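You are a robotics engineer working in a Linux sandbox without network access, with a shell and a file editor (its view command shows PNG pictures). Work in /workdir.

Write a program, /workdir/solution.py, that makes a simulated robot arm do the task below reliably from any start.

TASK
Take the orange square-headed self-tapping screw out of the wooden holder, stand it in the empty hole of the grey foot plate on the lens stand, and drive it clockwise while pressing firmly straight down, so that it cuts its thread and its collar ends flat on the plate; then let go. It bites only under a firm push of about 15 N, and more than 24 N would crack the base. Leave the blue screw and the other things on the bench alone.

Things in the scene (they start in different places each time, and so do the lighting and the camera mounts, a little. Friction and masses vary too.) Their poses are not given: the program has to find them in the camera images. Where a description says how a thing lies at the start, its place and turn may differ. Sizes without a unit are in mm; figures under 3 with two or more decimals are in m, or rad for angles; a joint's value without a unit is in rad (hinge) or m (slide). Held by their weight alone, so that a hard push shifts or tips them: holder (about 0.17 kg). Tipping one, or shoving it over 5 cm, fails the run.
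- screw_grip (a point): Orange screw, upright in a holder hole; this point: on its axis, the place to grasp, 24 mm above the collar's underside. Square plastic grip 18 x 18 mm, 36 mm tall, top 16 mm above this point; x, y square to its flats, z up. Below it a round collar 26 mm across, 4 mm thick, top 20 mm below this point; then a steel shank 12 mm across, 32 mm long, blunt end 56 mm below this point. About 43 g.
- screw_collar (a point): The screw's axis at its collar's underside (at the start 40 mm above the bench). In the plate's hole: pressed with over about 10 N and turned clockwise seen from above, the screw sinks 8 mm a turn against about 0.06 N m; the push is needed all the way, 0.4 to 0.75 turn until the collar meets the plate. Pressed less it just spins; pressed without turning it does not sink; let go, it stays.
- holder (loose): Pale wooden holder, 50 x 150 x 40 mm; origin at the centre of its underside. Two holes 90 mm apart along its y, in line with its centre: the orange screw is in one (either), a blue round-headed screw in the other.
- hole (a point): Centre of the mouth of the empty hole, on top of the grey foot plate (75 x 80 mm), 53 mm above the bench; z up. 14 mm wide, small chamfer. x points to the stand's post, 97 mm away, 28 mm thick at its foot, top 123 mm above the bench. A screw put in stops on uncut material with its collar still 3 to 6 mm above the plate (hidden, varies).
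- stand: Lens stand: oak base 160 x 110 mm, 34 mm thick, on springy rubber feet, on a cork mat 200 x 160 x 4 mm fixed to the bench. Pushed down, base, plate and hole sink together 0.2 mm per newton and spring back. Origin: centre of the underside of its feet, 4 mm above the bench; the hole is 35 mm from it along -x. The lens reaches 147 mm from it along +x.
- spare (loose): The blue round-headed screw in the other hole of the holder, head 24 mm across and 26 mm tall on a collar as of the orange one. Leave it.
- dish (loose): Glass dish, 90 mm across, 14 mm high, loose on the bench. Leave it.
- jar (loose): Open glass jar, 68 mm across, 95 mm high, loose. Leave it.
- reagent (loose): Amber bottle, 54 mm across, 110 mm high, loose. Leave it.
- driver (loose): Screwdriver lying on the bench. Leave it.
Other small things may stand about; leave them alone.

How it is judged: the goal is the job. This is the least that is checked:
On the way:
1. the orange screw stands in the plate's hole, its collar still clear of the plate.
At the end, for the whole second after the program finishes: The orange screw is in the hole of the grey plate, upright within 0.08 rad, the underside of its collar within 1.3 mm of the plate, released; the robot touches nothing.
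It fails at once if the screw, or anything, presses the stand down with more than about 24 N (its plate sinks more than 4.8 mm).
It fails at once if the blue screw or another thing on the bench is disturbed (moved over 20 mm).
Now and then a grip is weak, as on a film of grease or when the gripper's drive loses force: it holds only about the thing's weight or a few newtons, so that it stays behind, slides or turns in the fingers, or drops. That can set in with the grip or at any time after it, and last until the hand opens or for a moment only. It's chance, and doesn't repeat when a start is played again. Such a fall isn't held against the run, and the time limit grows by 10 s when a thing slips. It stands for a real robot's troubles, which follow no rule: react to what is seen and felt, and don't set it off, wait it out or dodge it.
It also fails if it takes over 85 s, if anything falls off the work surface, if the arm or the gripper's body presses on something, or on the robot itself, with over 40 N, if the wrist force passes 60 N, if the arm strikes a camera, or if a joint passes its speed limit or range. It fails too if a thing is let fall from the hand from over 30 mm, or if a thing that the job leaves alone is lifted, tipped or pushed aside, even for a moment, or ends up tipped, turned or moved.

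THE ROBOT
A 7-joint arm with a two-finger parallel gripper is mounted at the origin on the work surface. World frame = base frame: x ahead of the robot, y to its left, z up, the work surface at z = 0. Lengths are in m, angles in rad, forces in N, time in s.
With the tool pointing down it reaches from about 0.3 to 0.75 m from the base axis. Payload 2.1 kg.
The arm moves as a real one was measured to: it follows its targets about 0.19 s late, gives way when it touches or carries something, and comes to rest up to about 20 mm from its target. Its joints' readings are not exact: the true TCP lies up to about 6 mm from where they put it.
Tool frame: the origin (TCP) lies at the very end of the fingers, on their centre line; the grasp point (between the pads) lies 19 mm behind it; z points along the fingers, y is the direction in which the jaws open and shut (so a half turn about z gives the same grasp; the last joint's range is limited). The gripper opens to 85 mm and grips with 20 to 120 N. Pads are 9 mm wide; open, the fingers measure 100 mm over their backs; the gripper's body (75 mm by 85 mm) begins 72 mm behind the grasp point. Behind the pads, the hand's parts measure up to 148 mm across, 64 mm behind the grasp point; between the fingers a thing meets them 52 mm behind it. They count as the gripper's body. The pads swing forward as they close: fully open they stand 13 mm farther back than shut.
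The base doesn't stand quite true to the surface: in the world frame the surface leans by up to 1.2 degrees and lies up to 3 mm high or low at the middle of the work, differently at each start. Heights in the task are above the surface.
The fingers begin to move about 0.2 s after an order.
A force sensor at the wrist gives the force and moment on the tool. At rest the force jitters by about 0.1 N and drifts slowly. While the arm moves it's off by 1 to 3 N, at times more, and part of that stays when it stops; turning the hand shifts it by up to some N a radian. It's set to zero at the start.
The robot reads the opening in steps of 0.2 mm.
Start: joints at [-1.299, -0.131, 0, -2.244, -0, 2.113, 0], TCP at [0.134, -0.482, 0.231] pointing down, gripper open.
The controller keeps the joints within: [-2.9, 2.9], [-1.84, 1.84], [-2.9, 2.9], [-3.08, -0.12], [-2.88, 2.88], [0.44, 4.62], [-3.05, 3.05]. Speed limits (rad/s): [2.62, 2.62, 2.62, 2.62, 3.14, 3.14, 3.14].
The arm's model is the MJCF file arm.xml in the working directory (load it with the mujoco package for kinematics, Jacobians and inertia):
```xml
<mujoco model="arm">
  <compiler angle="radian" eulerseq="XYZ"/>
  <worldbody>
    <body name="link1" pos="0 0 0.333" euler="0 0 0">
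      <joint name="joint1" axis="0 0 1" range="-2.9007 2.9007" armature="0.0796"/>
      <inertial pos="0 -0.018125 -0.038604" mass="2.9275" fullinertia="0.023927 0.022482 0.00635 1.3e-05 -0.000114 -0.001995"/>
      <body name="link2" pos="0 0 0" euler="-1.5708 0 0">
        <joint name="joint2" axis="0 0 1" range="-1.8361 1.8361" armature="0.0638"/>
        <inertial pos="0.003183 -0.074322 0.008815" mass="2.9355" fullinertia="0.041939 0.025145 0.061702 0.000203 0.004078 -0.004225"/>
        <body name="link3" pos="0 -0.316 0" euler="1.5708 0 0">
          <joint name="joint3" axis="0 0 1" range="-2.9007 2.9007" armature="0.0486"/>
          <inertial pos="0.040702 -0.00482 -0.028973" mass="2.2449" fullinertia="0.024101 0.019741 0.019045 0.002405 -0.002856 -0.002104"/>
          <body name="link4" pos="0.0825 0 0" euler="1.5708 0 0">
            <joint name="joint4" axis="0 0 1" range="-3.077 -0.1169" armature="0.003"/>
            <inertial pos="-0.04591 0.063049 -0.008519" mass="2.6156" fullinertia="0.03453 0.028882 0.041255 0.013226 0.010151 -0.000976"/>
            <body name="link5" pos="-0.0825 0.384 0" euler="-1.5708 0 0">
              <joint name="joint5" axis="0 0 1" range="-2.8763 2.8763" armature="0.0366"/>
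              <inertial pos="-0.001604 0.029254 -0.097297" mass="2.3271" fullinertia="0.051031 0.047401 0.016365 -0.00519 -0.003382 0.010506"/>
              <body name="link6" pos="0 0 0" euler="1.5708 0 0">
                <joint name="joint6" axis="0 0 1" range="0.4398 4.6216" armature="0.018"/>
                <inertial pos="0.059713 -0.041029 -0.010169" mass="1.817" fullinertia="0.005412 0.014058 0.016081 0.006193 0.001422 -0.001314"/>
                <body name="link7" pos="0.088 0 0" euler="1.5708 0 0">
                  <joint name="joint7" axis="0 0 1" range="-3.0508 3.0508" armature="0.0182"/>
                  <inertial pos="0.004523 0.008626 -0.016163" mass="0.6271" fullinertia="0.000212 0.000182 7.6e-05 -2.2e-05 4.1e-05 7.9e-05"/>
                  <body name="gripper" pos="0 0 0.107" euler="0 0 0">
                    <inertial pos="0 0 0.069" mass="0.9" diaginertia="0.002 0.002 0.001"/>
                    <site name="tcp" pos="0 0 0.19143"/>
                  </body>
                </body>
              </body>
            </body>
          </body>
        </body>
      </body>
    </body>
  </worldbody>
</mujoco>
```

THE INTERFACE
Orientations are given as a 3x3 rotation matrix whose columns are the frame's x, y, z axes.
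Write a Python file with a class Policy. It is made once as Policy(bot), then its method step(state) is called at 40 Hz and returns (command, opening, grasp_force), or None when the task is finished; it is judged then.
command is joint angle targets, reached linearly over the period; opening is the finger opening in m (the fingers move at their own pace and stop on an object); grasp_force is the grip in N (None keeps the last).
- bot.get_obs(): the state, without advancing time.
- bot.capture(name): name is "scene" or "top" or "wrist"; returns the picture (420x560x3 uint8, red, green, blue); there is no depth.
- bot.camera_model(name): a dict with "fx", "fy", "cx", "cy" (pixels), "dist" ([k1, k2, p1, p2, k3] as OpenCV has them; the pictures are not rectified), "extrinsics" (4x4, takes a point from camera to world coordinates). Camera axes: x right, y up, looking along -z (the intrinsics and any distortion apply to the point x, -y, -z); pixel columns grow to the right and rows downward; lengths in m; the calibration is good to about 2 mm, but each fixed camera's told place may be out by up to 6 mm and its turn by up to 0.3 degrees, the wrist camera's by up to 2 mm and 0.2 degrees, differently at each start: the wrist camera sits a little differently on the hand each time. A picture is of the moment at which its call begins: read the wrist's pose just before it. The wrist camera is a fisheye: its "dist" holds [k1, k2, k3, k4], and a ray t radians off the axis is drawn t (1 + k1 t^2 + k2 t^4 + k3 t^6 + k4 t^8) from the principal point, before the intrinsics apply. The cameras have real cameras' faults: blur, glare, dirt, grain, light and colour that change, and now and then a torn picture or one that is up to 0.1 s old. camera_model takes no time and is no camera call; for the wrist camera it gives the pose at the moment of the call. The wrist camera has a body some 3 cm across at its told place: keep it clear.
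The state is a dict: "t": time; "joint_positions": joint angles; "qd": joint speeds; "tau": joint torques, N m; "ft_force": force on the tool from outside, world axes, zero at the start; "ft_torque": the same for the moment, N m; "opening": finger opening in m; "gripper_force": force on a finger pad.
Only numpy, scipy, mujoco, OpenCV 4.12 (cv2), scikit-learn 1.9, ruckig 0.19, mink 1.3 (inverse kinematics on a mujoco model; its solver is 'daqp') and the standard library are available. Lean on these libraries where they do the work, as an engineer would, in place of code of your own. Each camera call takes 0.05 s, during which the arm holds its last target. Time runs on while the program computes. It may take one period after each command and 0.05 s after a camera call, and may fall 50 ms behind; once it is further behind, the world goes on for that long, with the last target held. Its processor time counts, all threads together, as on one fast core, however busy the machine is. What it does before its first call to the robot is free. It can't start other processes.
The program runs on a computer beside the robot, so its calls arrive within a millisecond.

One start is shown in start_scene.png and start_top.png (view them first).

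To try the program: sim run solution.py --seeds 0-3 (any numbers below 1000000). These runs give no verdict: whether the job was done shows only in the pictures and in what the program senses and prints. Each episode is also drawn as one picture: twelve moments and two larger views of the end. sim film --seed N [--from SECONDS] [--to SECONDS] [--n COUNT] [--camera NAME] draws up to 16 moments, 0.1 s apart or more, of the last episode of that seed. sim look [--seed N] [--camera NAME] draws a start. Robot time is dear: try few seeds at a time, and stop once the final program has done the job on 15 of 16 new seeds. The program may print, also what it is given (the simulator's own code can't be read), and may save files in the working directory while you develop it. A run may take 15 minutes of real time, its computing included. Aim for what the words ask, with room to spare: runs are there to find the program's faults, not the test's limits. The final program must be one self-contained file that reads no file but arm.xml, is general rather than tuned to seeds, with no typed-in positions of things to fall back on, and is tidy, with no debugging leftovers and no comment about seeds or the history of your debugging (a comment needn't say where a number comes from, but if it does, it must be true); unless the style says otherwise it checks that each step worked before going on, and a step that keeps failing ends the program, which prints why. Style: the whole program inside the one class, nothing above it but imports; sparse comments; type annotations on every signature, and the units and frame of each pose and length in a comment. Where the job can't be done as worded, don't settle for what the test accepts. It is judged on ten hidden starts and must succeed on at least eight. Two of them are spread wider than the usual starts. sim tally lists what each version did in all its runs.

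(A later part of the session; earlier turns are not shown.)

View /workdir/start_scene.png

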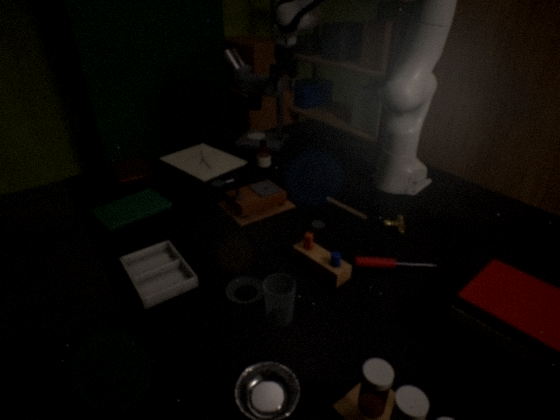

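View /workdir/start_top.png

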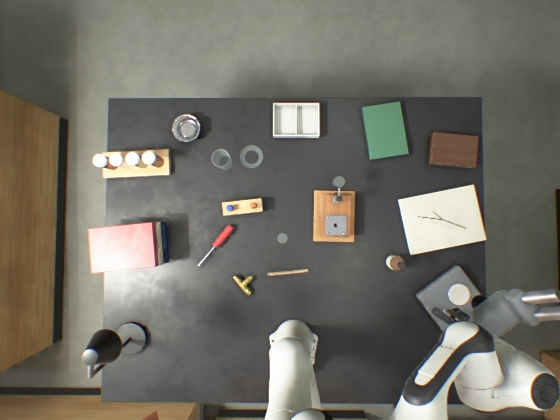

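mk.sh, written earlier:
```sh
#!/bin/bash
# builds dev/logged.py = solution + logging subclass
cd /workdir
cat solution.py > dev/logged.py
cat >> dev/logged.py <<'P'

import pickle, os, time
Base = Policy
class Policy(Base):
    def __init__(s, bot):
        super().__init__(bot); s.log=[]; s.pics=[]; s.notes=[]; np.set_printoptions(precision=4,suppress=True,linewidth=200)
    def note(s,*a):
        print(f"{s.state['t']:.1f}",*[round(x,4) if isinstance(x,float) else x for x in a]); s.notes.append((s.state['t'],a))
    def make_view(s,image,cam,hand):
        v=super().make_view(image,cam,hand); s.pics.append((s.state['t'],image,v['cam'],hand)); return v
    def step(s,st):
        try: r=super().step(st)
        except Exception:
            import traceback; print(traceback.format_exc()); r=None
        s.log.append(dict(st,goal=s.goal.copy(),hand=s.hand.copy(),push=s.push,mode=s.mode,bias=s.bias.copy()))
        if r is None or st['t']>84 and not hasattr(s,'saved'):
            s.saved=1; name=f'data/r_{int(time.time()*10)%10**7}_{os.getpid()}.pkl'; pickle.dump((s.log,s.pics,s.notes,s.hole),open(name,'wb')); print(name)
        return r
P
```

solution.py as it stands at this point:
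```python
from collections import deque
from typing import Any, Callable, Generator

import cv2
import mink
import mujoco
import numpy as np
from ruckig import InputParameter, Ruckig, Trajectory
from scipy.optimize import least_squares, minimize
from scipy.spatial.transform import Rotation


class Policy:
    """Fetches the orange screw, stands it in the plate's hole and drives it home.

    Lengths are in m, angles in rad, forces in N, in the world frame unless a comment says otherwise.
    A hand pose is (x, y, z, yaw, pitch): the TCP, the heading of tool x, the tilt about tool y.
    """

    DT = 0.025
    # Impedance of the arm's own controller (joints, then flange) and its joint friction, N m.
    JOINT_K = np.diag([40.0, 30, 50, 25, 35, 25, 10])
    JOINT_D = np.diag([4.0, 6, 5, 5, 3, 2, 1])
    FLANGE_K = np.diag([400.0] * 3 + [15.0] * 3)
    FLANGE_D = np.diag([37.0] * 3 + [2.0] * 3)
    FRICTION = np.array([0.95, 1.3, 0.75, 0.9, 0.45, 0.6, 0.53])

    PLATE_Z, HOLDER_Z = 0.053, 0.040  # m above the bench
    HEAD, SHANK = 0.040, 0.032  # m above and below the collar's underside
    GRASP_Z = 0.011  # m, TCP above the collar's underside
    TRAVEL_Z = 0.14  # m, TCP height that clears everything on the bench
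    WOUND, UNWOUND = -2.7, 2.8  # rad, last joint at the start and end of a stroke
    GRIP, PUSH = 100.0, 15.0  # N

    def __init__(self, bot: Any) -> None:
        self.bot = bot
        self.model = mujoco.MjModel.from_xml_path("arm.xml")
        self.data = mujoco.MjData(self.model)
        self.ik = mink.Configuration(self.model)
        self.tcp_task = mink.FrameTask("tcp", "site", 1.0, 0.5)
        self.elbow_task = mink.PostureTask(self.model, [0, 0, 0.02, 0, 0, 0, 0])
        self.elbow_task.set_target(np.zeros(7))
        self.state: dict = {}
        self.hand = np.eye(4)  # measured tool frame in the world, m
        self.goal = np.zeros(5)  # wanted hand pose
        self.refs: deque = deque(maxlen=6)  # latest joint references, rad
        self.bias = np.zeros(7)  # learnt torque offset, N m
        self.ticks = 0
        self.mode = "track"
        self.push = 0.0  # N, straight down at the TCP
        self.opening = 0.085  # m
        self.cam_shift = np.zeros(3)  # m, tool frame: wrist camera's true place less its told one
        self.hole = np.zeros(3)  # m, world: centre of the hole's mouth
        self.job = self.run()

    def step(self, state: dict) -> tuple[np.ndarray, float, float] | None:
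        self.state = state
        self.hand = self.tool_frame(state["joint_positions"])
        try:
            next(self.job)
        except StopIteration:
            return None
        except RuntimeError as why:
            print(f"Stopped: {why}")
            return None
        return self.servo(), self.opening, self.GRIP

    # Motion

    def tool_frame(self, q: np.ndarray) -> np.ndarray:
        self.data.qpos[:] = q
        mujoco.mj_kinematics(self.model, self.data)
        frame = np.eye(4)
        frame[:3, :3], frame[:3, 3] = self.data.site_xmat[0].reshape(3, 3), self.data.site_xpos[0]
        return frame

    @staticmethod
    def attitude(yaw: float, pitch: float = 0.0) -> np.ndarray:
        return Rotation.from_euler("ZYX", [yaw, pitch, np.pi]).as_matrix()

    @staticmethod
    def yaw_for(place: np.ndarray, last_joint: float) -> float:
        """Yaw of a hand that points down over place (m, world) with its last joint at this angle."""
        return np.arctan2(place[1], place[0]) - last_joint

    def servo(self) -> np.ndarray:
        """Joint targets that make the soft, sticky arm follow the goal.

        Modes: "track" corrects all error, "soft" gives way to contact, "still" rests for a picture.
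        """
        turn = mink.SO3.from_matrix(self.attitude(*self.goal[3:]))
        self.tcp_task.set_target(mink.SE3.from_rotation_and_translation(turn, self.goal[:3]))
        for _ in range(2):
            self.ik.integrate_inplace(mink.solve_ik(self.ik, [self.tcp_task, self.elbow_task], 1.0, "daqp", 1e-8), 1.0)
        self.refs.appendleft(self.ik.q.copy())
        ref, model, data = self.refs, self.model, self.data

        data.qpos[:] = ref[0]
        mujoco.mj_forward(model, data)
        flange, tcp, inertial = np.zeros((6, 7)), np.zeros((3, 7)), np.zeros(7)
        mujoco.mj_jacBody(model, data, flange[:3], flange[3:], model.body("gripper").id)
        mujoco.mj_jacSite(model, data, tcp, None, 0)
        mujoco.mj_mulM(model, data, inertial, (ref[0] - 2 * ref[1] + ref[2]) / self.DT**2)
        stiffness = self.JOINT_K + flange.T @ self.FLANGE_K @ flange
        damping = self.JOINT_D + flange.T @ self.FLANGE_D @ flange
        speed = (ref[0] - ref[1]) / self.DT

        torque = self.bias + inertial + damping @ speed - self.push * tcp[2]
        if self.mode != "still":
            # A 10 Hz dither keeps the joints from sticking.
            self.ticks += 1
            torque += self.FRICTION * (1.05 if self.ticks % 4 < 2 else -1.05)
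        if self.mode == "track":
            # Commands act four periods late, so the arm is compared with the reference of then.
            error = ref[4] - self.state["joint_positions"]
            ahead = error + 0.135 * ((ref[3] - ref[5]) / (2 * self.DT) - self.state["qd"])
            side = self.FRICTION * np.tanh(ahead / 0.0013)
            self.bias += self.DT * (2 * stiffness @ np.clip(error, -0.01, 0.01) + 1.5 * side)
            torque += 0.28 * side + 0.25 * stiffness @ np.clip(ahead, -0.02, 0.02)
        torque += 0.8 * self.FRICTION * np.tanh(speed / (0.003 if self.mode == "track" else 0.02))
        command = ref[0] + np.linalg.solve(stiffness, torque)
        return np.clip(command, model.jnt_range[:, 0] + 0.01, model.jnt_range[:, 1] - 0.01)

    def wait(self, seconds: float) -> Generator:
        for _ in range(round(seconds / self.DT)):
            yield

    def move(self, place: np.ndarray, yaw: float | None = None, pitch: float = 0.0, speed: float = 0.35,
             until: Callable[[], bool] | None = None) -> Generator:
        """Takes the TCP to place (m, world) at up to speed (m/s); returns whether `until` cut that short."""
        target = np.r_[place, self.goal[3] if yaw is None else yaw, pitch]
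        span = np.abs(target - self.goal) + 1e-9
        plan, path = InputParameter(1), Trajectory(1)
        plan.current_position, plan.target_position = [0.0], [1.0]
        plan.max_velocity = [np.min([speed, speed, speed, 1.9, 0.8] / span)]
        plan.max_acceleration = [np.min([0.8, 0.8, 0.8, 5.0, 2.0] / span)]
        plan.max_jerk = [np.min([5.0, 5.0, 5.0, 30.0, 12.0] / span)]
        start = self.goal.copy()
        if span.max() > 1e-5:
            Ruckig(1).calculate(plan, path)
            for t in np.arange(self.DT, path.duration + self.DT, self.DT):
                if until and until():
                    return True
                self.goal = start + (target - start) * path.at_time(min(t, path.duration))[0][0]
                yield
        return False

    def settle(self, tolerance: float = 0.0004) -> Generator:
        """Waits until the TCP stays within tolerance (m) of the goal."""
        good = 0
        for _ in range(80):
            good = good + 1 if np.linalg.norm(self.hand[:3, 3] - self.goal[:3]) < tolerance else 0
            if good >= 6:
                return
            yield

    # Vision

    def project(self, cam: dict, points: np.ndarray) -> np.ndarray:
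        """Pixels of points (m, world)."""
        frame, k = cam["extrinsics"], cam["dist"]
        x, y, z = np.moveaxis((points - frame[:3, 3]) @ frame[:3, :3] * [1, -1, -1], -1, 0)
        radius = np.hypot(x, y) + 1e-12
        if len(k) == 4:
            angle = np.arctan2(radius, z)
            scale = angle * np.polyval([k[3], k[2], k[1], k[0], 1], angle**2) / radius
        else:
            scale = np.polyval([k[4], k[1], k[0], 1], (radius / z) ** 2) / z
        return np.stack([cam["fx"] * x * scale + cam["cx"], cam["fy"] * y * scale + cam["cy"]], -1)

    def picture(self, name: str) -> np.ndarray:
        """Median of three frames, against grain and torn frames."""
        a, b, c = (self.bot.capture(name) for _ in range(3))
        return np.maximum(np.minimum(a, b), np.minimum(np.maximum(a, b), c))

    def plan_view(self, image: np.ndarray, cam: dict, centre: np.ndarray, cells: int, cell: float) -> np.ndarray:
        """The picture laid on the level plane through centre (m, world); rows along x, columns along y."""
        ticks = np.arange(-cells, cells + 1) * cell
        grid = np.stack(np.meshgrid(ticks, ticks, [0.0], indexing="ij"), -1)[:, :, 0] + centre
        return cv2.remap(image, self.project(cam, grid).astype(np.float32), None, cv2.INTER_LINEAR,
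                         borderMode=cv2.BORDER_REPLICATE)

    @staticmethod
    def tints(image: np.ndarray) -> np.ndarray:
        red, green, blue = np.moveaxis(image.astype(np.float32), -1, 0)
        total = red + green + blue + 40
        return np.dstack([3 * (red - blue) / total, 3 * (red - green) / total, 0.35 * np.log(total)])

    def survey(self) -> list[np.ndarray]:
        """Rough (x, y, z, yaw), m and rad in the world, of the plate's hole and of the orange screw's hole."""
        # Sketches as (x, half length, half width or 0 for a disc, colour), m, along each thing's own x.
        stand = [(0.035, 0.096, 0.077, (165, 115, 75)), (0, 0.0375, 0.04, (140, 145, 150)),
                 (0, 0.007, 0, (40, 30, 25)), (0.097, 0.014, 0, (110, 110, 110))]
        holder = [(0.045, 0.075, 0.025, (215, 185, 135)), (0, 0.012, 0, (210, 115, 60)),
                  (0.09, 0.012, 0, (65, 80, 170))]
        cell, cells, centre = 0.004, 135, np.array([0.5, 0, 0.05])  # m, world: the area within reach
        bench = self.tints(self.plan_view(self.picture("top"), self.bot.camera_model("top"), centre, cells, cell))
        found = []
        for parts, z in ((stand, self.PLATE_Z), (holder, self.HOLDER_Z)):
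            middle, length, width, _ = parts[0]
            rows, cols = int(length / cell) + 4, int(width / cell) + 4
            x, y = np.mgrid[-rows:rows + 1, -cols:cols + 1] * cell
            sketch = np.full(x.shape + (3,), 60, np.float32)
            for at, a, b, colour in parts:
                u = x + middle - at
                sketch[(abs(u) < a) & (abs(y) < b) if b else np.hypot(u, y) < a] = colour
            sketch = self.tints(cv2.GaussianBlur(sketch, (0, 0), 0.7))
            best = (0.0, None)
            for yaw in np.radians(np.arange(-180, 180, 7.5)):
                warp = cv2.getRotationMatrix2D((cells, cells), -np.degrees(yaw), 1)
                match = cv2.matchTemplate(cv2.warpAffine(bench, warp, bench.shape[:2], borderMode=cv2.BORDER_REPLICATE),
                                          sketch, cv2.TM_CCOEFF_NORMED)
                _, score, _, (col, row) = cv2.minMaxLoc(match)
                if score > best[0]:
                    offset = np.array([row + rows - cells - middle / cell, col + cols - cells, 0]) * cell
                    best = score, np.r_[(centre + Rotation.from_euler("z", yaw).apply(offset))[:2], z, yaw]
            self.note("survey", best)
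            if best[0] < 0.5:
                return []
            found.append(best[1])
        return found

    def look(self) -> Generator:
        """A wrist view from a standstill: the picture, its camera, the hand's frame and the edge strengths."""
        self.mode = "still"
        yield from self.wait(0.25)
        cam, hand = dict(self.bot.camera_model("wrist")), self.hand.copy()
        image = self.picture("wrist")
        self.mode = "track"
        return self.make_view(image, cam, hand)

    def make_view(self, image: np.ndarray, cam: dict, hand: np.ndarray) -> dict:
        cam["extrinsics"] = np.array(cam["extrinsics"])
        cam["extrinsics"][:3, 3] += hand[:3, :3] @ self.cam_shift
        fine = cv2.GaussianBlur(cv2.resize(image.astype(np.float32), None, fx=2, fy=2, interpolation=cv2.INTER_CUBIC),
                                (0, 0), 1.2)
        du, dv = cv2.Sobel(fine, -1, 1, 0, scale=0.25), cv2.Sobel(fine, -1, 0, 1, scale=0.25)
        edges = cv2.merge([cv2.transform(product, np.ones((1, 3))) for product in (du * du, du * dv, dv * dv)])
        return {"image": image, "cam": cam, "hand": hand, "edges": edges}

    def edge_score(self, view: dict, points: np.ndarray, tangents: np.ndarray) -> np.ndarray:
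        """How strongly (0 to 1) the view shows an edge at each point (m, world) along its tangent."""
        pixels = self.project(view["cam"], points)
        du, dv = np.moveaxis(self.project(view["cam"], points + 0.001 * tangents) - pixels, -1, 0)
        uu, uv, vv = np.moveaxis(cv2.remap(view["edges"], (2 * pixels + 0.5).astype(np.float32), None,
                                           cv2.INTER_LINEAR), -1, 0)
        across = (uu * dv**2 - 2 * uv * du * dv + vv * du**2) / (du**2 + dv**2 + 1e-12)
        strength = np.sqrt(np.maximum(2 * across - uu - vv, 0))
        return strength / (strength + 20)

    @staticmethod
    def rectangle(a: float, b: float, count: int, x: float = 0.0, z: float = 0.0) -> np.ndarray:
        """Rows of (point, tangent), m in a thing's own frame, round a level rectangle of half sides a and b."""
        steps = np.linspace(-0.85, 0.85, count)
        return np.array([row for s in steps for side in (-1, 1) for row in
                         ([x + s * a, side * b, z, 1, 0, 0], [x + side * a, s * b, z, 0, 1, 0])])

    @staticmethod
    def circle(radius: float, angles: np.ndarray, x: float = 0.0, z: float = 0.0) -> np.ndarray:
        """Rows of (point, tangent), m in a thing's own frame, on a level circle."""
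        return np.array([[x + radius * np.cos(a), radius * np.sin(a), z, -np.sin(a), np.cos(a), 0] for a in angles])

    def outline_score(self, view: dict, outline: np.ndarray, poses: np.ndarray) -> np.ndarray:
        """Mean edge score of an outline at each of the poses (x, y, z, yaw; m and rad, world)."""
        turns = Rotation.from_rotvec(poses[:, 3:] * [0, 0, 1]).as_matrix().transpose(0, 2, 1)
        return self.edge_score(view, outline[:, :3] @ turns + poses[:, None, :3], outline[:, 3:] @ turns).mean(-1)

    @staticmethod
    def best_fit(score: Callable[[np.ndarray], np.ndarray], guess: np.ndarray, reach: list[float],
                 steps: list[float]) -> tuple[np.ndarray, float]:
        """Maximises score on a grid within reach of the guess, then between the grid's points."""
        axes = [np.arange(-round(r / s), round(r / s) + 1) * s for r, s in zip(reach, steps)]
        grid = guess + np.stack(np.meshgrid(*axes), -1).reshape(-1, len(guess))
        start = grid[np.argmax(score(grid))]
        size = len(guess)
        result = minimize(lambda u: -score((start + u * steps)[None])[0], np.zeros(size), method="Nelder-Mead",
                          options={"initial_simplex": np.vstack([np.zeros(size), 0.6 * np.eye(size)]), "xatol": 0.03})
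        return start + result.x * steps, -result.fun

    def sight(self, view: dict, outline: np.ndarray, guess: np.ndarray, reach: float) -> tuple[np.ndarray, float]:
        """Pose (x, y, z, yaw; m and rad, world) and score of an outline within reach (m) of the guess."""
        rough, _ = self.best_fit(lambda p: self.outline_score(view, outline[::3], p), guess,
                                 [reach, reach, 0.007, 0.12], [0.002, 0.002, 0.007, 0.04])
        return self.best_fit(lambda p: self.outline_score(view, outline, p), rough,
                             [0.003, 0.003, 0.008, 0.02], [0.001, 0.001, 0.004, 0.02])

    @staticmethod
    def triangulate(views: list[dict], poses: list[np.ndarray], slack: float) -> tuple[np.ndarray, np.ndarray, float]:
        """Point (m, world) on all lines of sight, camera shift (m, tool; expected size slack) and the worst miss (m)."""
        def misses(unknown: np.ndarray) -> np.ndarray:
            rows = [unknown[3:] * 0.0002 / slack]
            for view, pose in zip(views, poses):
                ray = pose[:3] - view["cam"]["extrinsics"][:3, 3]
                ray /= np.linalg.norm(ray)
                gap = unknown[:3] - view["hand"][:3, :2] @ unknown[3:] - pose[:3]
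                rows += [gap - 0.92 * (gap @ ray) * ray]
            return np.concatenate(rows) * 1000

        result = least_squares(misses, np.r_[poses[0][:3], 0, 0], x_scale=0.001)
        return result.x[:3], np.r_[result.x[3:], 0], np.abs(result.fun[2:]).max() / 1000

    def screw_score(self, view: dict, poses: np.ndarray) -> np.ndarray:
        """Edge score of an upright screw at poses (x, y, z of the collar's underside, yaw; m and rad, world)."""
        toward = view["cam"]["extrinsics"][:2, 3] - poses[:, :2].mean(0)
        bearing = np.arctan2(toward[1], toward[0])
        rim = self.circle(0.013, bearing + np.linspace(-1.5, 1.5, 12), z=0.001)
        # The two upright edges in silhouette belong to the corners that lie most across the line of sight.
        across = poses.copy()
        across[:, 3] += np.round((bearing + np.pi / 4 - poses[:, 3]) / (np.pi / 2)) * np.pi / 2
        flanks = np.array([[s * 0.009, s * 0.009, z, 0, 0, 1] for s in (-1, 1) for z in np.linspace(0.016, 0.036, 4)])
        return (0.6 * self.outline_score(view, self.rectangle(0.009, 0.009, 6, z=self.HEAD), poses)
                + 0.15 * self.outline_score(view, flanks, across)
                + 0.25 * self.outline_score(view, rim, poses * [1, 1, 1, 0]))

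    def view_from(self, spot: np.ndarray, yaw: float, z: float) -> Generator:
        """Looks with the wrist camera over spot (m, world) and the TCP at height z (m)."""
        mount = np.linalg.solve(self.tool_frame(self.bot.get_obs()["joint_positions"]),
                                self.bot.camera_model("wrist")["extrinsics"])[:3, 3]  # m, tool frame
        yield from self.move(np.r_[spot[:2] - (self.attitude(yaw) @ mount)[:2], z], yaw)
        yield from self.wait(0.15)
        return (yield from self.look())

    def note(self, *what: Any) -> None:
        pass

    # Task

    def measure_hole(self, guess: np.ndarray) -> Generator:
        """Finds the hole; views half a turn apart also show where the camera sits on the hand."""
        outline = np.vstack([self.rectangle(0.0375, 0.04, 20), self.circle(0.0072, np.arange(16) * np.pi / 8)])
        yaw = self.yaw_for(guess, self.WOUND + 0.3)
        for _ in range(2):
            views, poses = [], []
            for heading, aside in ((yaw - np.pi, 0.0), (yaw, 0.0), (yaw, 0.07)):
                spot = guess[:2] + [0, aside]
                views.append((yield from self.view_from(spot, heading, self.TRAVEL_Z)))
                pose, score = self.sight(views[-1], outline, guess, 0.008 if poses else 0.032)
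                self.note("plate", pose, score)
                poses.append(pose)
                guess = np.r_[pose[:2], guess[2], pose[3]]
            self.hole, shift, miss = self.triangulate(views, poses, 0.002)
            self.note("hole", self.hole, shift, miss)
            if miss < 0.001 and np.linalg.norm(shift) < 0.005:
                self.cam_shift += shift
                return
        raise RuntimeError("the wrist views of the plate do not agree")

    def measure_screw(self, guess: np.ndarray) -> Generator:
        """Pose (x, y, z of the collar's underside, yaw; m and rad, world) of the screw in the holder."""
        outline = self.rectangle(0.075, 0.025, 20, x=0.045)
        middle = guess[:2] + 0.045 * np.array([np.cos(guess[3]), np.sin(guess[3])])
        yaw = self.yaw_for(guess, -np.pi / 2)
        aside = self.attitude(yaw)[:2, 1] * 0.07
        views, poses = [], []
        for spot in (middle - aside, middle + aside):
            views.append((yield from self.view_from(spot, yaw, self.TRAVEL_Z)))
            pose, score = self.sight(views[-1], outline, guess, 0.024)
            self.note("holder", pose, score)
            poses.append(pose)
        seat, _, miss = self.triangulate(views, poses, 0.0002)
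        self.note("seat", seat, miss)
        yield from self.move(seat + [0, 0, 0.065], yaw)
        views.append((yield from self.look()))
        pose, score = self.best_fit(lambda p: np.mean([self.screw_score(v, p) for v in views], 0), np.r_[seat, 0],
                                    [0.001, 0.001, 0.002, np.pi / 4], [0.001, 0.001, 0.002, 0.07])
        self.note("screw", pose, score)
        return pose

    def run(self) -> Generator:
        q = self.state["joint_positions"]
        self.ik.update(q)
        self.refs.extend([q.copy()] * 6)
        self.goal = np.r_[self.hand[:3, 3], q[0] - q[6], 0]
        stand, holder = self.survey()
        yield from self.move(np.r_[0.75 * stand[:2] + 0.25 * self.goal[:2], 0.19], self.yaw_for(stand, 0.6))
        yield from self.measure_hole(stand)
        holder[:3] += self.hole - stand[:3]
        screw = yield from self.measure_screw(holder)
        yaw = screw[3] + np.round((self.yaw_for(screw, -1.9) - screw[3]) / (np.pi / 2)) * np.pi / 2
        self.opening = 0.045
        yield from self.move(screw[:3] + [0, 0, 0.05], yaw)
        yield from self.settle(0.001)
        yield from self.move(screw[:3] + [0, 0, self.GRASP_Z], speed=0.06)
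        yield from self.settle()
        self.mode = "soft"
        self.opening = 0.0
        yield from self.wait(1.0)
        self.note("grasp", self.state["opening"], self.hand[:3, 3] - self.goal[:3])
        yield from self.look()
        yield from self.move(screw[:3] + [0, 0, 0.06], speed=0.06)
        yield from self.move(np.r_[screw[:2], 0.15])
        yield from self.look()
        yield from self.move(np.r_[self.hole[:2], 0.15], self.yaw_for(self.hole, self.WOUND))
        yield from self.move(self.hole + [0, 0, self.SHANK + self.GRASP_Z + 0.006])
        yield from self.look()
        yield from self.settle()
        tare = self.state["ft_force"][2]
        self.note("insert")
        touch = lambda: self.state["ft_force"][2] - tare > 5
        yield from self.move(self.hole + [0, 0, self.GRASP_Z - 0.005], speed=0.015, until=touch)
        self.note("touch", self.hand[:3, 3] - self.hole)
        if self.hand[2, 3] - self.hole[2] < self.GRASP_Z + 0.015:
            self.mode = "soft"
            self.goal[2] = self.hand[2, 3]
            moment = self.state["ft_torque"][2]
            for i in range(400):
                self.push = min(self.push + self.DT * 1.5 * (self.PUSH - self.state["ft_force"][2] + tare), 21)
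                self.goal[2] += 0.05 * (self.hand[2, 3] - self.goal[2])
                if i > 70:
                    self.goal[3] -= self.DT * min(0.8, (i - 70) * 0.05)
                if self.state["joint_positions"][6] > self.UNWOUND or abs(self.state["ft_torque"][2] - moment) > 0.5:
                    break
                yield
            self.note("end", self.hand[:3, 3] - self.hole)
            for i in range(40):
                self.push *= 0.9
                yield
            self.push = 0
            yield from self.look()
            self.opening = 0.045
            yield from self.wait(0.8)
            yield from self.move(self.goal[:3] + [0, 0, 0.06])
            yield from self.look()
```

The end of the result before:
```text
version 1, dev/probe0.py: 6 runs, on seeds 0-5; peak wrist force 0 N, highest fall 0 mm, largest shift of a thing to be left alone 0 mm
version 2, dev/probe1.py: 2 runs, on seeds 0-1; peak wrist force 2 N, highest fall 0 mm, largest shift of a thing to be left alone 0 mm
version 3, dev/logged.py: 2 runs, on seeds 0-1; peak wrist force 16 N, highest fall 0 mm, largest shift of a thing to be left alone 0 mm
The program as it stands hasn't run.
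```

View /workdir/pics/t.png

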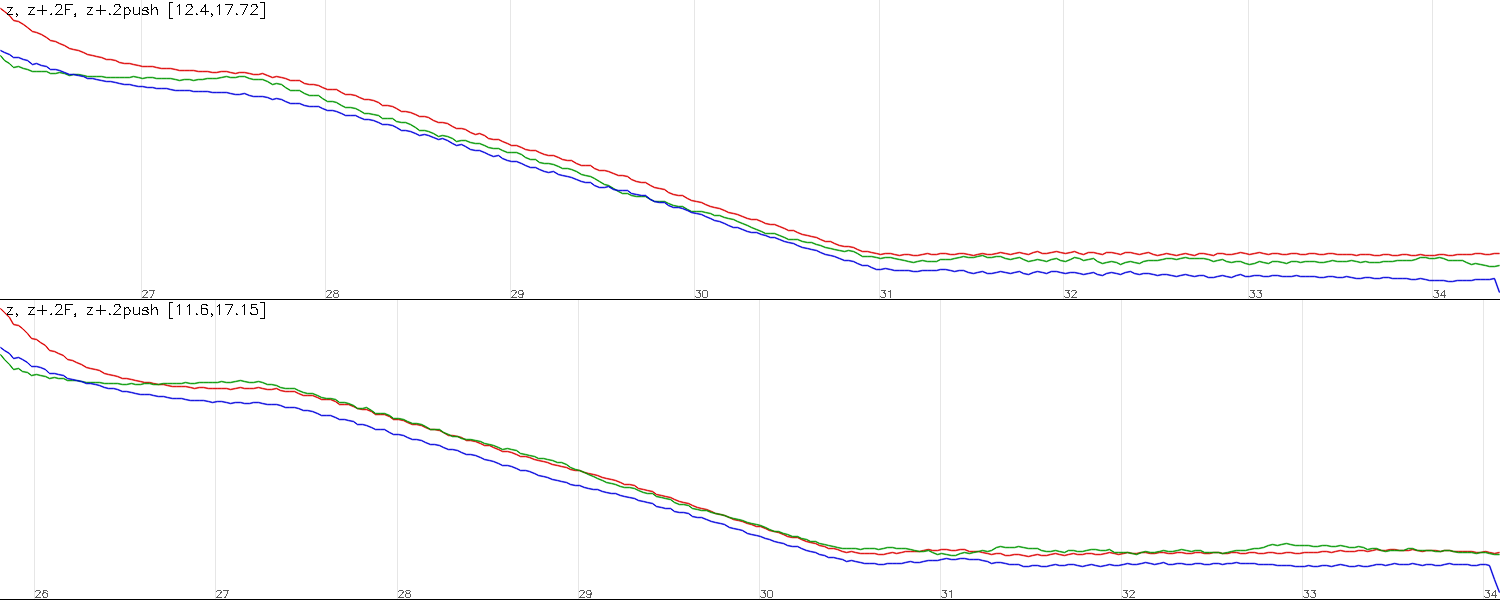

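```bash
cd /workdir; python - <<'E'
s=open('solution.py').read()
s=s.replace('''    GRASP_Z = 0.011  # m, TCP above the collar's underside
    TRAVEL_Z = 0.14  # m, TCP height that clears everything on the bench
    WOUND, UNWOUND = -2.7, 2.8  # rad''','''    COLLAR = 0.004  # m thick
    LOOK_Z, CARRY_Z = 0.145, 0.17  # m above the bench: TCP heights that clear everything, empty and loaded
    WOUND, UNWOUND = -2.75, 2.85  # rad''')
s=s.replace("self.TRAVEL_Z","self.LOOK_Z")
s=s.replace('''        self.refs.appendleft(self.ik.q.copy())
''','''        self.refs.extendleft([self.ik.q.copy()] * (1 if self.refs else 6))
''')
s=s.replace('"still" rests for a picture','"calm" neither corrects nor dithers').replace('"still"','"calm"')
s=s.replace('''        self.hand = self.tool_frame(state["joint_positions"])
''','''        self.hand = self.tool_frame(state["joint_positions"])
        self.lift += 0.3 * (state["ft_force"][2] - self.lift)
''')
s=s.replace('''        self.opening = 0.085  # m
''','''        self.lift = 0.0  # N, smoothed upward force on the tool
        self.tare = 0.0  # N, the same when it touches nothing
        self.opening = 0.085  # m
''')
s=s.replace('''    # Vision
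''','''    def load(self) -> float:
        """Force (N) with which the tool presses down."""
        return self.lift - self.tare

    def yield_to_contact(self) -> None:
        """Takes the present height as the goal, so that only `push` presses down."""
        self.goal[2] = self.hand[2, 3]
        self.refs.clear()
        self.mode = "soft"

    def touch_down(self, depth: float, speed: float) -> Generator:
        """Lowers the hand by up to depth (m) at speed (m/s); returns whether it met something, and leans on that."""
        yield from self.settle()
        self.tare, bias = self.lift, self.bias.copy()
        touched = yield from self.move(self.goal[:3] - [0, 0, depth], pitch=self.goal[4], speed=speed,
                                       until=lambda: self.load() > 3.5)
        if touched:
            self.bias = bias
            self.yield_to_contact()
            self.push = 3.5
        return touched

    def press(self, force: float) -> None:
        """One period of pressing down with this force (N)."""
        self.push = np.clip(self.push + 1.5 * self.DT * (force - self.load()), 0, self.PUSH + 4)
        self.goal[2] += 0.05 * (self.hand[2, 3] - self.goal[2])

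    def lean(self, force: float, seconds: float) -> Generator:
        for _ in self.wait(seconds):
            self.press(force)
            yield

    def rise(self, z: float, speed: float = 0.12) -> Generator:
        """Stops pressing and goes straight up to the TCP height z (m, world)."""
        self.push, self.mode = 0.0, "track"
        yield from self.move(np.r_[self.goal[:2], max(z, self.goal[2])], pitch=self.goal[4], speed=speed)

    # Vision
''')
a=s.index("    def screw_score"); b=s.index("    def view_from")
s=s[:a]+'''    @classmethod
    def screw_edges(cls) -> tuple[np.ndarray, np.ndarray]:
        """Rows of (point, tangent), m in the screw's frame, whose origin is the centre of the collar's underside.

        First the head's edges, each followed by its two faces' normals; then the round parts as seen from +x.
        """
        head = []
        for out, along in (([1, 0], [0, 1]), ([0, 1], [-1, 0]), ([-1, 0], [0, -1]), ([0, -1], [1, 0])):
            out, along, up = np.r_[out, 0], np.r_[along, 0], np.array([0, 0, 1])
            head += [np.r_[0.009 * out + s * along + cls.HEAD * up, along, out, up] for s in np.linspace(-0.007, 0.007, 6)]
            head += [np.r_[0.009 * (out + along) + z * up, up, out, along] for z in np.linspace(0.014, 0.035, 4)]
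        shank = [[0, side * 0.006, -z, 0, 0, 1] for side in (-1, 1) for z in np.linspace(0.005, 0.029, 6)]
        return np.array(head), np.vstack([cls.circle(0.013, np.linspace(-1.5, 1.5, 12), z=0.0005), shank,
                                          cls.circle(0.006, np.linspace(-0.9, 0.9, 4), z=-cls.SHANK)])

    def screw_score(self, view: dict, places: np.ndarray, turns: np.ndarray, bare: bool = False) -> np.ndarray:
        """Edge score of the screw at these places (m, world) and rotations; bare if its shank is in no hole."""
        head, rounds = self.head_edges, self.round_edges if bare else self.round_edges[:12]
        eye = np.einsum("nji,nj->ni", turns, view["cam"]["extrinsics"][:3, 3] - places)  # m, screw frame
        faces = sum(((eye[:, None] - head[:, :3]) * head[:, i:i + 3]).sum(-1) > 0 for i in (6, 9))
        past_collar = -rounds[:, 2] * np.hypot(eye[:, :1], eye[:, 1:2]) > 0.011 * eye[:, 2:]
        weights = np.hstack([np.array([0, 1, 0.6])[faces], past_collar | (rounds[:, 2] > 0)])
        facing = turns @ Rotation.from_rotvec(np.arctan2(eye[:, 1:2], eye[:, :1]) * [0, 0, 1]).as_matrix()
        points, tangents = (np.hstack([head[:, i:i + 3] @ turns.transpose(0, 2, 1),
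                                       rounds[:, i:i + 3] @ facing.transpose(0, 2, 1)]) for i in (0, 3))
        return np.average(self.edge_score(view, points + places[:, None], tangents), 1, weights)

    def fit_upright(self, views: list[dict], guess: np.ndarray, reach: list[float]) -> tuple[np.ndarray, float]:
        """Pose (x, y, z, yaw; m and rad, world) and score of a screw standing within reach (m) of the guess."""
        def score(poses: np.ndarray) -> np.ndarray:
            turns = Rotation.from_rotvec(poses[:, 3:] * [0, 0, 1]).as_matrix()
            return np.mean([self.screw_score(view, poses[:, :3], turns) for view in views], 0)

        return self.best_fit(score, np.r_[guess, 0], reach + [np.pi / 4], [0.001, 0.001, 0.002, 0.07])

    def fit_held(self, view: dict) -> np.ndarray:
        """Tip (m, tool frame) of the screw in the fingers, which may have slid down or swung between the pads."""
        def frames(slips: np.ndarray) -> tuple[np.ndarray, np.ndarray]:
            turns = Rotation.from_rotvec(slips[:, 1:] * [0, 1, 0]).as_matrix() @ np.diag([1, -1, -1])
            return [0, 0, -0.016] - turns[:, :, 2] * (0.016 + self.COLLAR + slips[:, :1]), turns

        def score(slips: np.ndarray) -> np.ndarray:
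            places, turns = frames(slips)
            hand = view["hand"]
            return self.screw_score(view, places @ hand[:3, :3].T + hand[:3, 3], hand[:3, :3] @ turns, True)

        slip, quality = self.best_fit(score, np.array([0.012, 0]), [0.015, 0.3], [0.001, 0.02])
        self.note("held", slip, quality)
        place, turn = frames(slip[None])
        return place[0] - self.SHANK * turn[0, :, 2]

'''+s[b:]
s=s.replace("        self.job = self.run()","        self.head_edges, self.round_edges = self.screw_edges()\n        self.job = self.run()")
a=s.index("        pose, score = self.best_fit(lambda p: np.mean([self.screw_score")
s=s[:a]+'''        pose, score = self.fit_upright(views, seat, [0.001, 0.001, 0.002])
        self.note("screw", pose, score)
        return pose

    def holding(self) -> bool:
        return 0.01 < self.state["opening"] < 0.026

    def firm(self) -> bool:
        """Whether the pads press hard on two flats of the head."""
        return self.state["gripper_force"] > 0.6 * self.GRIP and 0.01 < self.state["opening"] < 0.0175

    def let_go(self, z: float) -> Generator:
        """Opens the hand and takes it up to the TCP height z (m, world)."""
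        self.opening = 0.045
        yield from self.wait(0.3)
        self.push = 0.0
        yield from self.wait(0.2)
        yield from self.rise(z)

    def grasp(self, screw: np.ndarray, last_joint: float) -> Generator:
        """Grips a standing screw (x, y, z, yaw; m and rad, world), the last joint just above the given angle.

        The fingertips end up on the collar, so that a push cannot make them slide down and strike it.
        """
        yaw = screw[3] + np.floor((self.yaw_for(screw, last_joint) - screw[3]) / (np.pi / 2)) * np.pi / 2
        self.opening = 0.045
        yield from self.move(screw[:3] + [0, 0, 0.05], yaw)
        yield from self.move(screw[:3] + [0, 0, self.COLLAR + 0.006], speed=0.08)
        self.opening = 0.0205
        yield from self.wait(0.4)
        touched = yield from self.touch_down(0.012, 0.012)
        self.note("collar", touched, self.hand[:3, 3] - screw[:3])
        if not touched:
            return False
        self.opening = 0.0
        yield from self.wait(0.6)
        self.note("grasp", self.state["opening"], self.state["gripper_force"], self.hand[:3, 3] - screw[:3])
        return self.firm()

    def insert(self) -> Generator:
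        """Carries the screw to the plate and feels for the hole; returns whether the shank went in."""
        bench = self.hole[2] - self.PLATE_Z
        yield from self.rise(bench + self.CARRY_Z, 0.2)
        self.mode = "calm"
        yield from self.move(np.r_[self.hole[:2], self.goal[2]], self.yaw_for(self.hole, self.WOUND + 0.1))
        self.mode = "track"
        yield from self.move(self.hole + [0, 0, 0.075])
        if not self.holding():
            return False
        tip = self.fit_held((yield from self.look()))  # m, tool frame
        usual = np.array([0, 0, self.SHANK + self.COLLAR])
        if np.linalg.norm(tip - usual) < 0.003:
            tip = usual
        turn = self.attitude(self.goal[3])
        ring = [(1, 0), (-1, 0), (2, 0), (-2, 0), (0.5, 0.9), (-0.5, -0.9), (-0.5, 0.9), (0.5, -0.9), (3, 0), (-3, 0)]
        for x, y in [(0, 0)] + ring:
            over = self.hole - turn @ (tip + [0.002 * x, 0.002 * y, 0])
            yield from self.move(over + [0, 0, 0.006], speed=0.1)
            touched = yield from self.touch_down(0.042, 0.02)
            self.note("touch", touched, self.hand[:3, 3] - over)
            if touched and self.hand[2, 3] > over[2] - 0.02:
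                yield from self.lean(5.0, 0.6)
                if self.hand[2, 3] < over[2] - 0.005:
                    yield from self.lean(5.0, 1.5)
                self.note("leant", self.hand[:3, 3] - over)
            if not self.holding():
                return False
            if self.hand[2, 3] < over[2] - 0.012:
                return True
            yield from self.rise(over[2] + 0.006)
        raise RuntimeError("the shank does not find the hole")

    def stroke(self) -> Generator:
        """Presses and turns clockwise; returns the TCP's first and last height (m, world) and whether it stalled."""
        yield from self.lean(self.PUSH, 1.8)
        first, rate, stalled = self.hand[2, 3], 0.0, False
        heights: deque = deque(maxlen=30)
        while self.firm() and not stalled and self.state["joint_positions"][6] < self.UNWOUND - 0.15:
            self.press(self.PUSH)
            rate = min(rate + 0.06, 0.9)
            self.goal[3] -= rate * self.DT
            if self.load() > 12 and self.state["qd"][6] > 0.5:
                heights.append(self.hand[2, 3])
            # Cutting, the screw would sink 0.85 mm over this window.
            stalled = len(heights) == heights.maxlen and heights[0] - heights[-1] < 0.0002
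            if self.load() > 21:
                break
            yield
        last = self.hand[2, 3]
        self.note("stroke", first - self.hole[2], last - self.hole[2], stalled, self.state["joint_positions"][6])
        for _ in self.wait(0.7):
            rate = max(rate - 0.15, 0)
            self.goal[3] -= rate * self.DT
            self.push *= 0.9
            self.goal[2] += 0.1 * (self.hand[2, 3] - self.goal[2])
            yield
        return first, last, stalled

    def inspect(self) -> Generator:
        """Lets go and looks; the pose (x, y, z, yaw; m and rad, world) of the screw standing in the plate's hole."""
        yield from self.let_go(self.hole[2] + 0.06)
        view = yield from self.look()
        pose, score = self.fit_upright([view], self.hole + [0, 0, 0.003], [0.002, 0.002, 0.004])
        self.note("inspect", pose - np.r_[self.hole, 0], score)
        return np.r_[self.hole + [0, 0, 0.004], pose[3]]

    def run(self) -> Generator:
        q = self.state["joint_positions"]
        self.ik.update(q)
        self.goal = np.r_[self.hand[:3, 3], q[0] - q[6], 0]
        stand, holder = self.survey()
        yield from self.move(np.r_[0.75 * stand[:2] + 0.25 * self.goal[:2], 0.19], self.yaw_for(stand, 0.6))
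        yield from self.measure_hole(stand)
        holder[:3] += self.hole - stand[:3]
        for _ in range(3):
            screw = yield from self.measure_screw(holder)
            if (yield from self.grasp(screw, self.WOUND)):
                yield from self.rise(screw[2] + 0.05, 0.06)
                self.fit_held((yield from self.look()))
                if self.firm():
                    break
            yield from self.let_go(screw[2] + 0.1)
        else:
            raise RuntimeError("the screw cannot be taken from the holder")
        if not (yield from self.insert()):
            yield from self.look()
            raise RuntimeError("lost")
        screw = yield from self.inspect()
        for _ in range(4):
            stalled = False
            if (yield from self.grasp(screw, self.WOUND - 0.05)):
                first, last, stalled = yield from self.stroke()
            screw = yield from self.inspect()
            if stalled:
                return
'''
open('solution.py','w').write(s)
E
dev/mk.sh; mkdir -p old; mv data/r_* old; sim run dev/logged.py --seeds 2-5
```

```text
seed 2: ran (39.37 s, 1.59 s of it while the program computed)
  peaks (forces smoothed over 0.04 s; joint_speed as a share of its limit): {'wrist_N': 16.16, 'joint_speed': 0.62}
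  printed:
    0.0 survey (0.8766787052154541, array([ 0.5334, -0.0788,  0.053 , -0.3927]))
    0.0 survey (0.8801118731498718, array([ 0.6177,  0.2195,  0.04  , -1.7017]))
    4.3 plate [ 0.5331 -0.0877  0.0519 -0.3686] 0.7599
    7.2 plate [ 0.5301 -0.0851  0.0531 -0.3689] 0.7716
    8.6 plate [ 0.5306 -0.0844  0.0537 -0.3705] 0.7587
    8.6 hole [ 0.5317 -0.0863  0.0518] [-0.0019  0.0001  0.    ] 0.0002
    10.2 holder [ 0.6143  0.215   0.0462 -1.6858] 0.8501
    11.8 holder [ 0.6147  0.2144  0.0452 -1.684 ] 0.8586
    11.8 seat [0.6146 0.2148 0.0455] 0.0004
    12.9 screw [ 0.6142  0.2141  0.0456 -0.4616] 0.5608
    16.5 collar True [0.0011 0.0003 0.0036]
    17.1 grasp 0.0152 99.0823 [0.0014 0.0004 0.0042]
    18.4 held [-0.0001  0.0233] 0.521
    21.7 held [-0.0003  0.0132] 0.5265
    25.1 touch True [ 0.0007 -0.0001 -0.0273]
    26.6 inspect [-0.0019 -0.0008  0.0016 -0.7302] 0.5893
    29.3 collar True [ 0.0009 -0.0001  0.0042]
    29.9 grasp 0.0152 99.7043 [ 0.0006 -0.0001  0.0047]
    35.6 stroke 0.0056 0.0026 True 0.6819
    37.8 inspect [ 0.001  -0.0012 -0.0066  0.6131] 0.6143
    data/r_2146961_12110.pkl
seed 3: ran (62.06 s, 1.51 s of it while the program computed)
  peaks (forces smoothed over 0.04 s; joint_speed as a share of its limit): {'wrist_N': 15.88, 'joint_speed': 0.64}
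  printed:
    0.0 survey (0.8777180314064026, array([ 0.527 , -0.1054,  0.053 ,  0.1309]))
    0.0 survey (0.7139580845832825, array([ 0.4017,  0.2866,  0.04  , -1.4399]))
    4.3 plate [ 0.5293 -0.1098  0.051   0.0737] 0.7233
    7.2 plate [ 0.5293 -0.1084  0.0523  0.0753] 0.7453
    8.6 plate [ 0.5298 -0.1079  0.0532  0.0714] 0.7414
    8.6 hole [ 0.5294 -0.1091  0.0515] [-0.0005 -0.0006  0.    ] 0.0003
    10.4 holder [ 0.411   0.2881  0.0422 -1.5123] 0.878
    11.9 holder [ 0.4123  0.2878  0.0407 -1.5129] 0.8748
    11.9 seat [0.4118 0.2883 0.0402] 0.0005
    13.0 screw [0.4107 0.2874 0.0385 0.1258] 0.6291
    16.5 collar True [0.0005 0.0005 0.0044]
    17.1 grasp 0.0152 101.478 [0.0005 0.0005 0.005 ]
    18.3 held [ 0.0061 -0.1118] 0.5313
    21.9 held [ 0.0031 -0.1715] 0.5147
    24.5 touch True [-0.      0.     -0.0022]
    25.1 leant [-0.0001  0.0001 -0.0022]
    27.0 touch True [ 0.0008 -0.0001 -0.0027]
    27.6 leant [ 0.0008 -0.0001 -0.0028]
    29.4 touch True [-0.0003 -0.0003 -0.0022]
    30.1 leant [-0.0002 -0.0003 -0.0024]
    32.1 touch True [ 0.0004  0.0004 -0.0025]
    32.7 leant [ 0.001   0.0001 -0.0029]
    34.9 touch True [-0.0002 -0.0002 -0.0024]
    35.5 leant [ 0.0001 -0.0003 -0.0023]
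    37.4 touch True [ 0.0005 -0.     -0.0022]
    38.0 leant [ 0.0006  0.0001 -0.0025]
    39.5 touch True [-0.0005  0.0002 -0.0022]
    40.1 leant [-0.0007  0.0003 -0.0021]
    42.0 touch True [ 0.0004 -0.     -0.0022]
    42.6 leant [ 0.0003  0.     -0.0023]
    44.1 touch True [-0.      0.0002 -0.0022]
    44.7 leant [-0.0002  0.0002 -0.0023]
    47.7 touch True [ 0.0007 -0.0001 -0.0305]
    49.2 inspect [-0.0021 -0.0008  0.0049 -0.5803] 0.618
    52.2 collar True [ 0.0008 -0.0003  0.0033]
    52.8 grasp 0.0152 98.8705 [ 0.0009 -0.0002  0.004 ]
    58.3 stroke 0.0049 0.0019 True 0.3553
    60.5 inspect [ 0.002   0.0002 -0.0097 -0.6879] 0.634
    data/r_2147274_12112.pkl
seed 4: ran (39.08 s, 1.52 s of it while the program computed)
  peaks (forces smoothed over 0.04 s; joint_speed as a share of its limit): {'wrist_N': 16.51, 'joint_speed': 0.62}
  printed:
    0.0 survey (0.8828589916229248, array([ 0.4843, -0.145 ,  0.053 , -0.3927]))
    0.0 survey (0.8816938400268555, array([0.4544, 0.1624, 0.04  , 1.7017]))
    4.1 plate [ 0.4914 -0.1556  0.0558 -0.3732] 0.7876
    7.1 plate [ 0.4923 -0.1535  0.0614 -0.3778] 0.7717
    8.5 plate [ 0.4927 -0.1538  0.0583 -0.3742] 0.7887
    8.5 hole [ 0.4919 -0.1545  0.0591] [-0.0005 -0.001   0.    ] 0.0003
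    10.4 holder [0.4591 0.1603 0.0459 1.6591] 0.8763
    11.9 holder [0.4603 0.1593 0.0456 1.6565] 0.862
    11.9 seat [0.4598 0.1596 0.0444] 0.0006
    13.3 screw [0.4594 0.1593 0.0416 0.0838] 0.5687
    16.0 collar True [ 0.     -0.0001  0.0077]
    16.6 grasp 0.0152 101.1103 [ 0.0002 -0.0001  0.0083]
    17.8 held [ 0.0061 -0.1886] 0.5302
    21.2 held [-0.0002  0.0078] 0.5348
    24.6 touch True [ 0.0003 -0.0002 -0.0283]
    26.1 inspect [-0.0018  0.0005 -0.      0.7386] 0.6336
    28.7 collar True [ 0.0005 -0.0004  0.0034]
    29.3 grasp 0.0152 100.3016 [ 0.0006 -0.0007  0.004 ]
    35.3 stroke 0.0047 0.0013 True 0.9351
    37.6 inspect [0.0008 0.0019 0.0011 0.3035] 0.617
    data/r_2146983_12113.pkl
seed 5: ran (39.02 s, 1.47 s of it while the program computed)
  peaks (forces smoothed over 0.04 s; joint_speed as a share of its limit): {'wrist_N': 15.57, 'joint_speed': 0.62}
  printed:
    0.0 survey (0.8400667309761047, array([ 0.4826, -0.2317,  0.053 , -0.1309]))
    0.0 survey (0.9058825969696045, array([ 0.4016,  0.251 ,  0.04  , -1.8326]))
    4.1 plate [ 0.487  -0.2422  0.0472 -0.1972] 0.6664
    7.0 plate [ 0.4872 -0.2443  0.0484 -0.1962] 0.6871
    8.3 plate [ 0.4877 -0.2435  0.0496 -0.189 ] 0.6988
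    8.3 hole [ 0.4872 -0.2432  0.0474] [0.001  0.0002 0.    ] 0.0003
    10.4 holder [ 0.4055  0.2508  0.0458 -1.815 ] 0.8419
    12.0 holder [ 0.4059  0.2506  0.0435 -1.8106] 0.8232
    12.0 seat [0.4059 0.2508 0.0446] 0.0003
    13.1 screw [ 0.4052  0.2499  0.044  -0.612 ] 0.5685
    16.1 collar True [0.0002 0.0001 0.0051]
    16.7 grasp 0.0152 100.0235 [0.0003 0.0001 0.0057]
    17.9 held [0.0002 0.0212] 0.4091
    21.8 held [0.0013 0.0207] 0.4538
    24.6 touch True [ 0.0004 -0.0001 -0.0254]
    26.1 inspect [-0.0023  0.0015 -0.0017  0.5801] 0.5509
    28.5 collar True [ 0.0006 -0.0004  0.0062]
    29.1 grasp 0.0154 96.9498 [ 0.0006 -0.0005  0.0067]
    35.3 stroke 0.0077 0.0041 True 1.1178
    37.6 inspect [ 0.0011  0.     -0.0014 -0.0262] 0.6064
    data/r_2146978_12115.pkl
seed 2 drawn, picture: /workdir/pics/film_14_2.png
seed 3 drawn, picture: /workdir/pics/film_14_3.png
seed 4 drawn, picture: /workdir/pics/film_14_4.png
seed 5 drawn, picture: /workdir/pics/film_14_5.png
4 run
```

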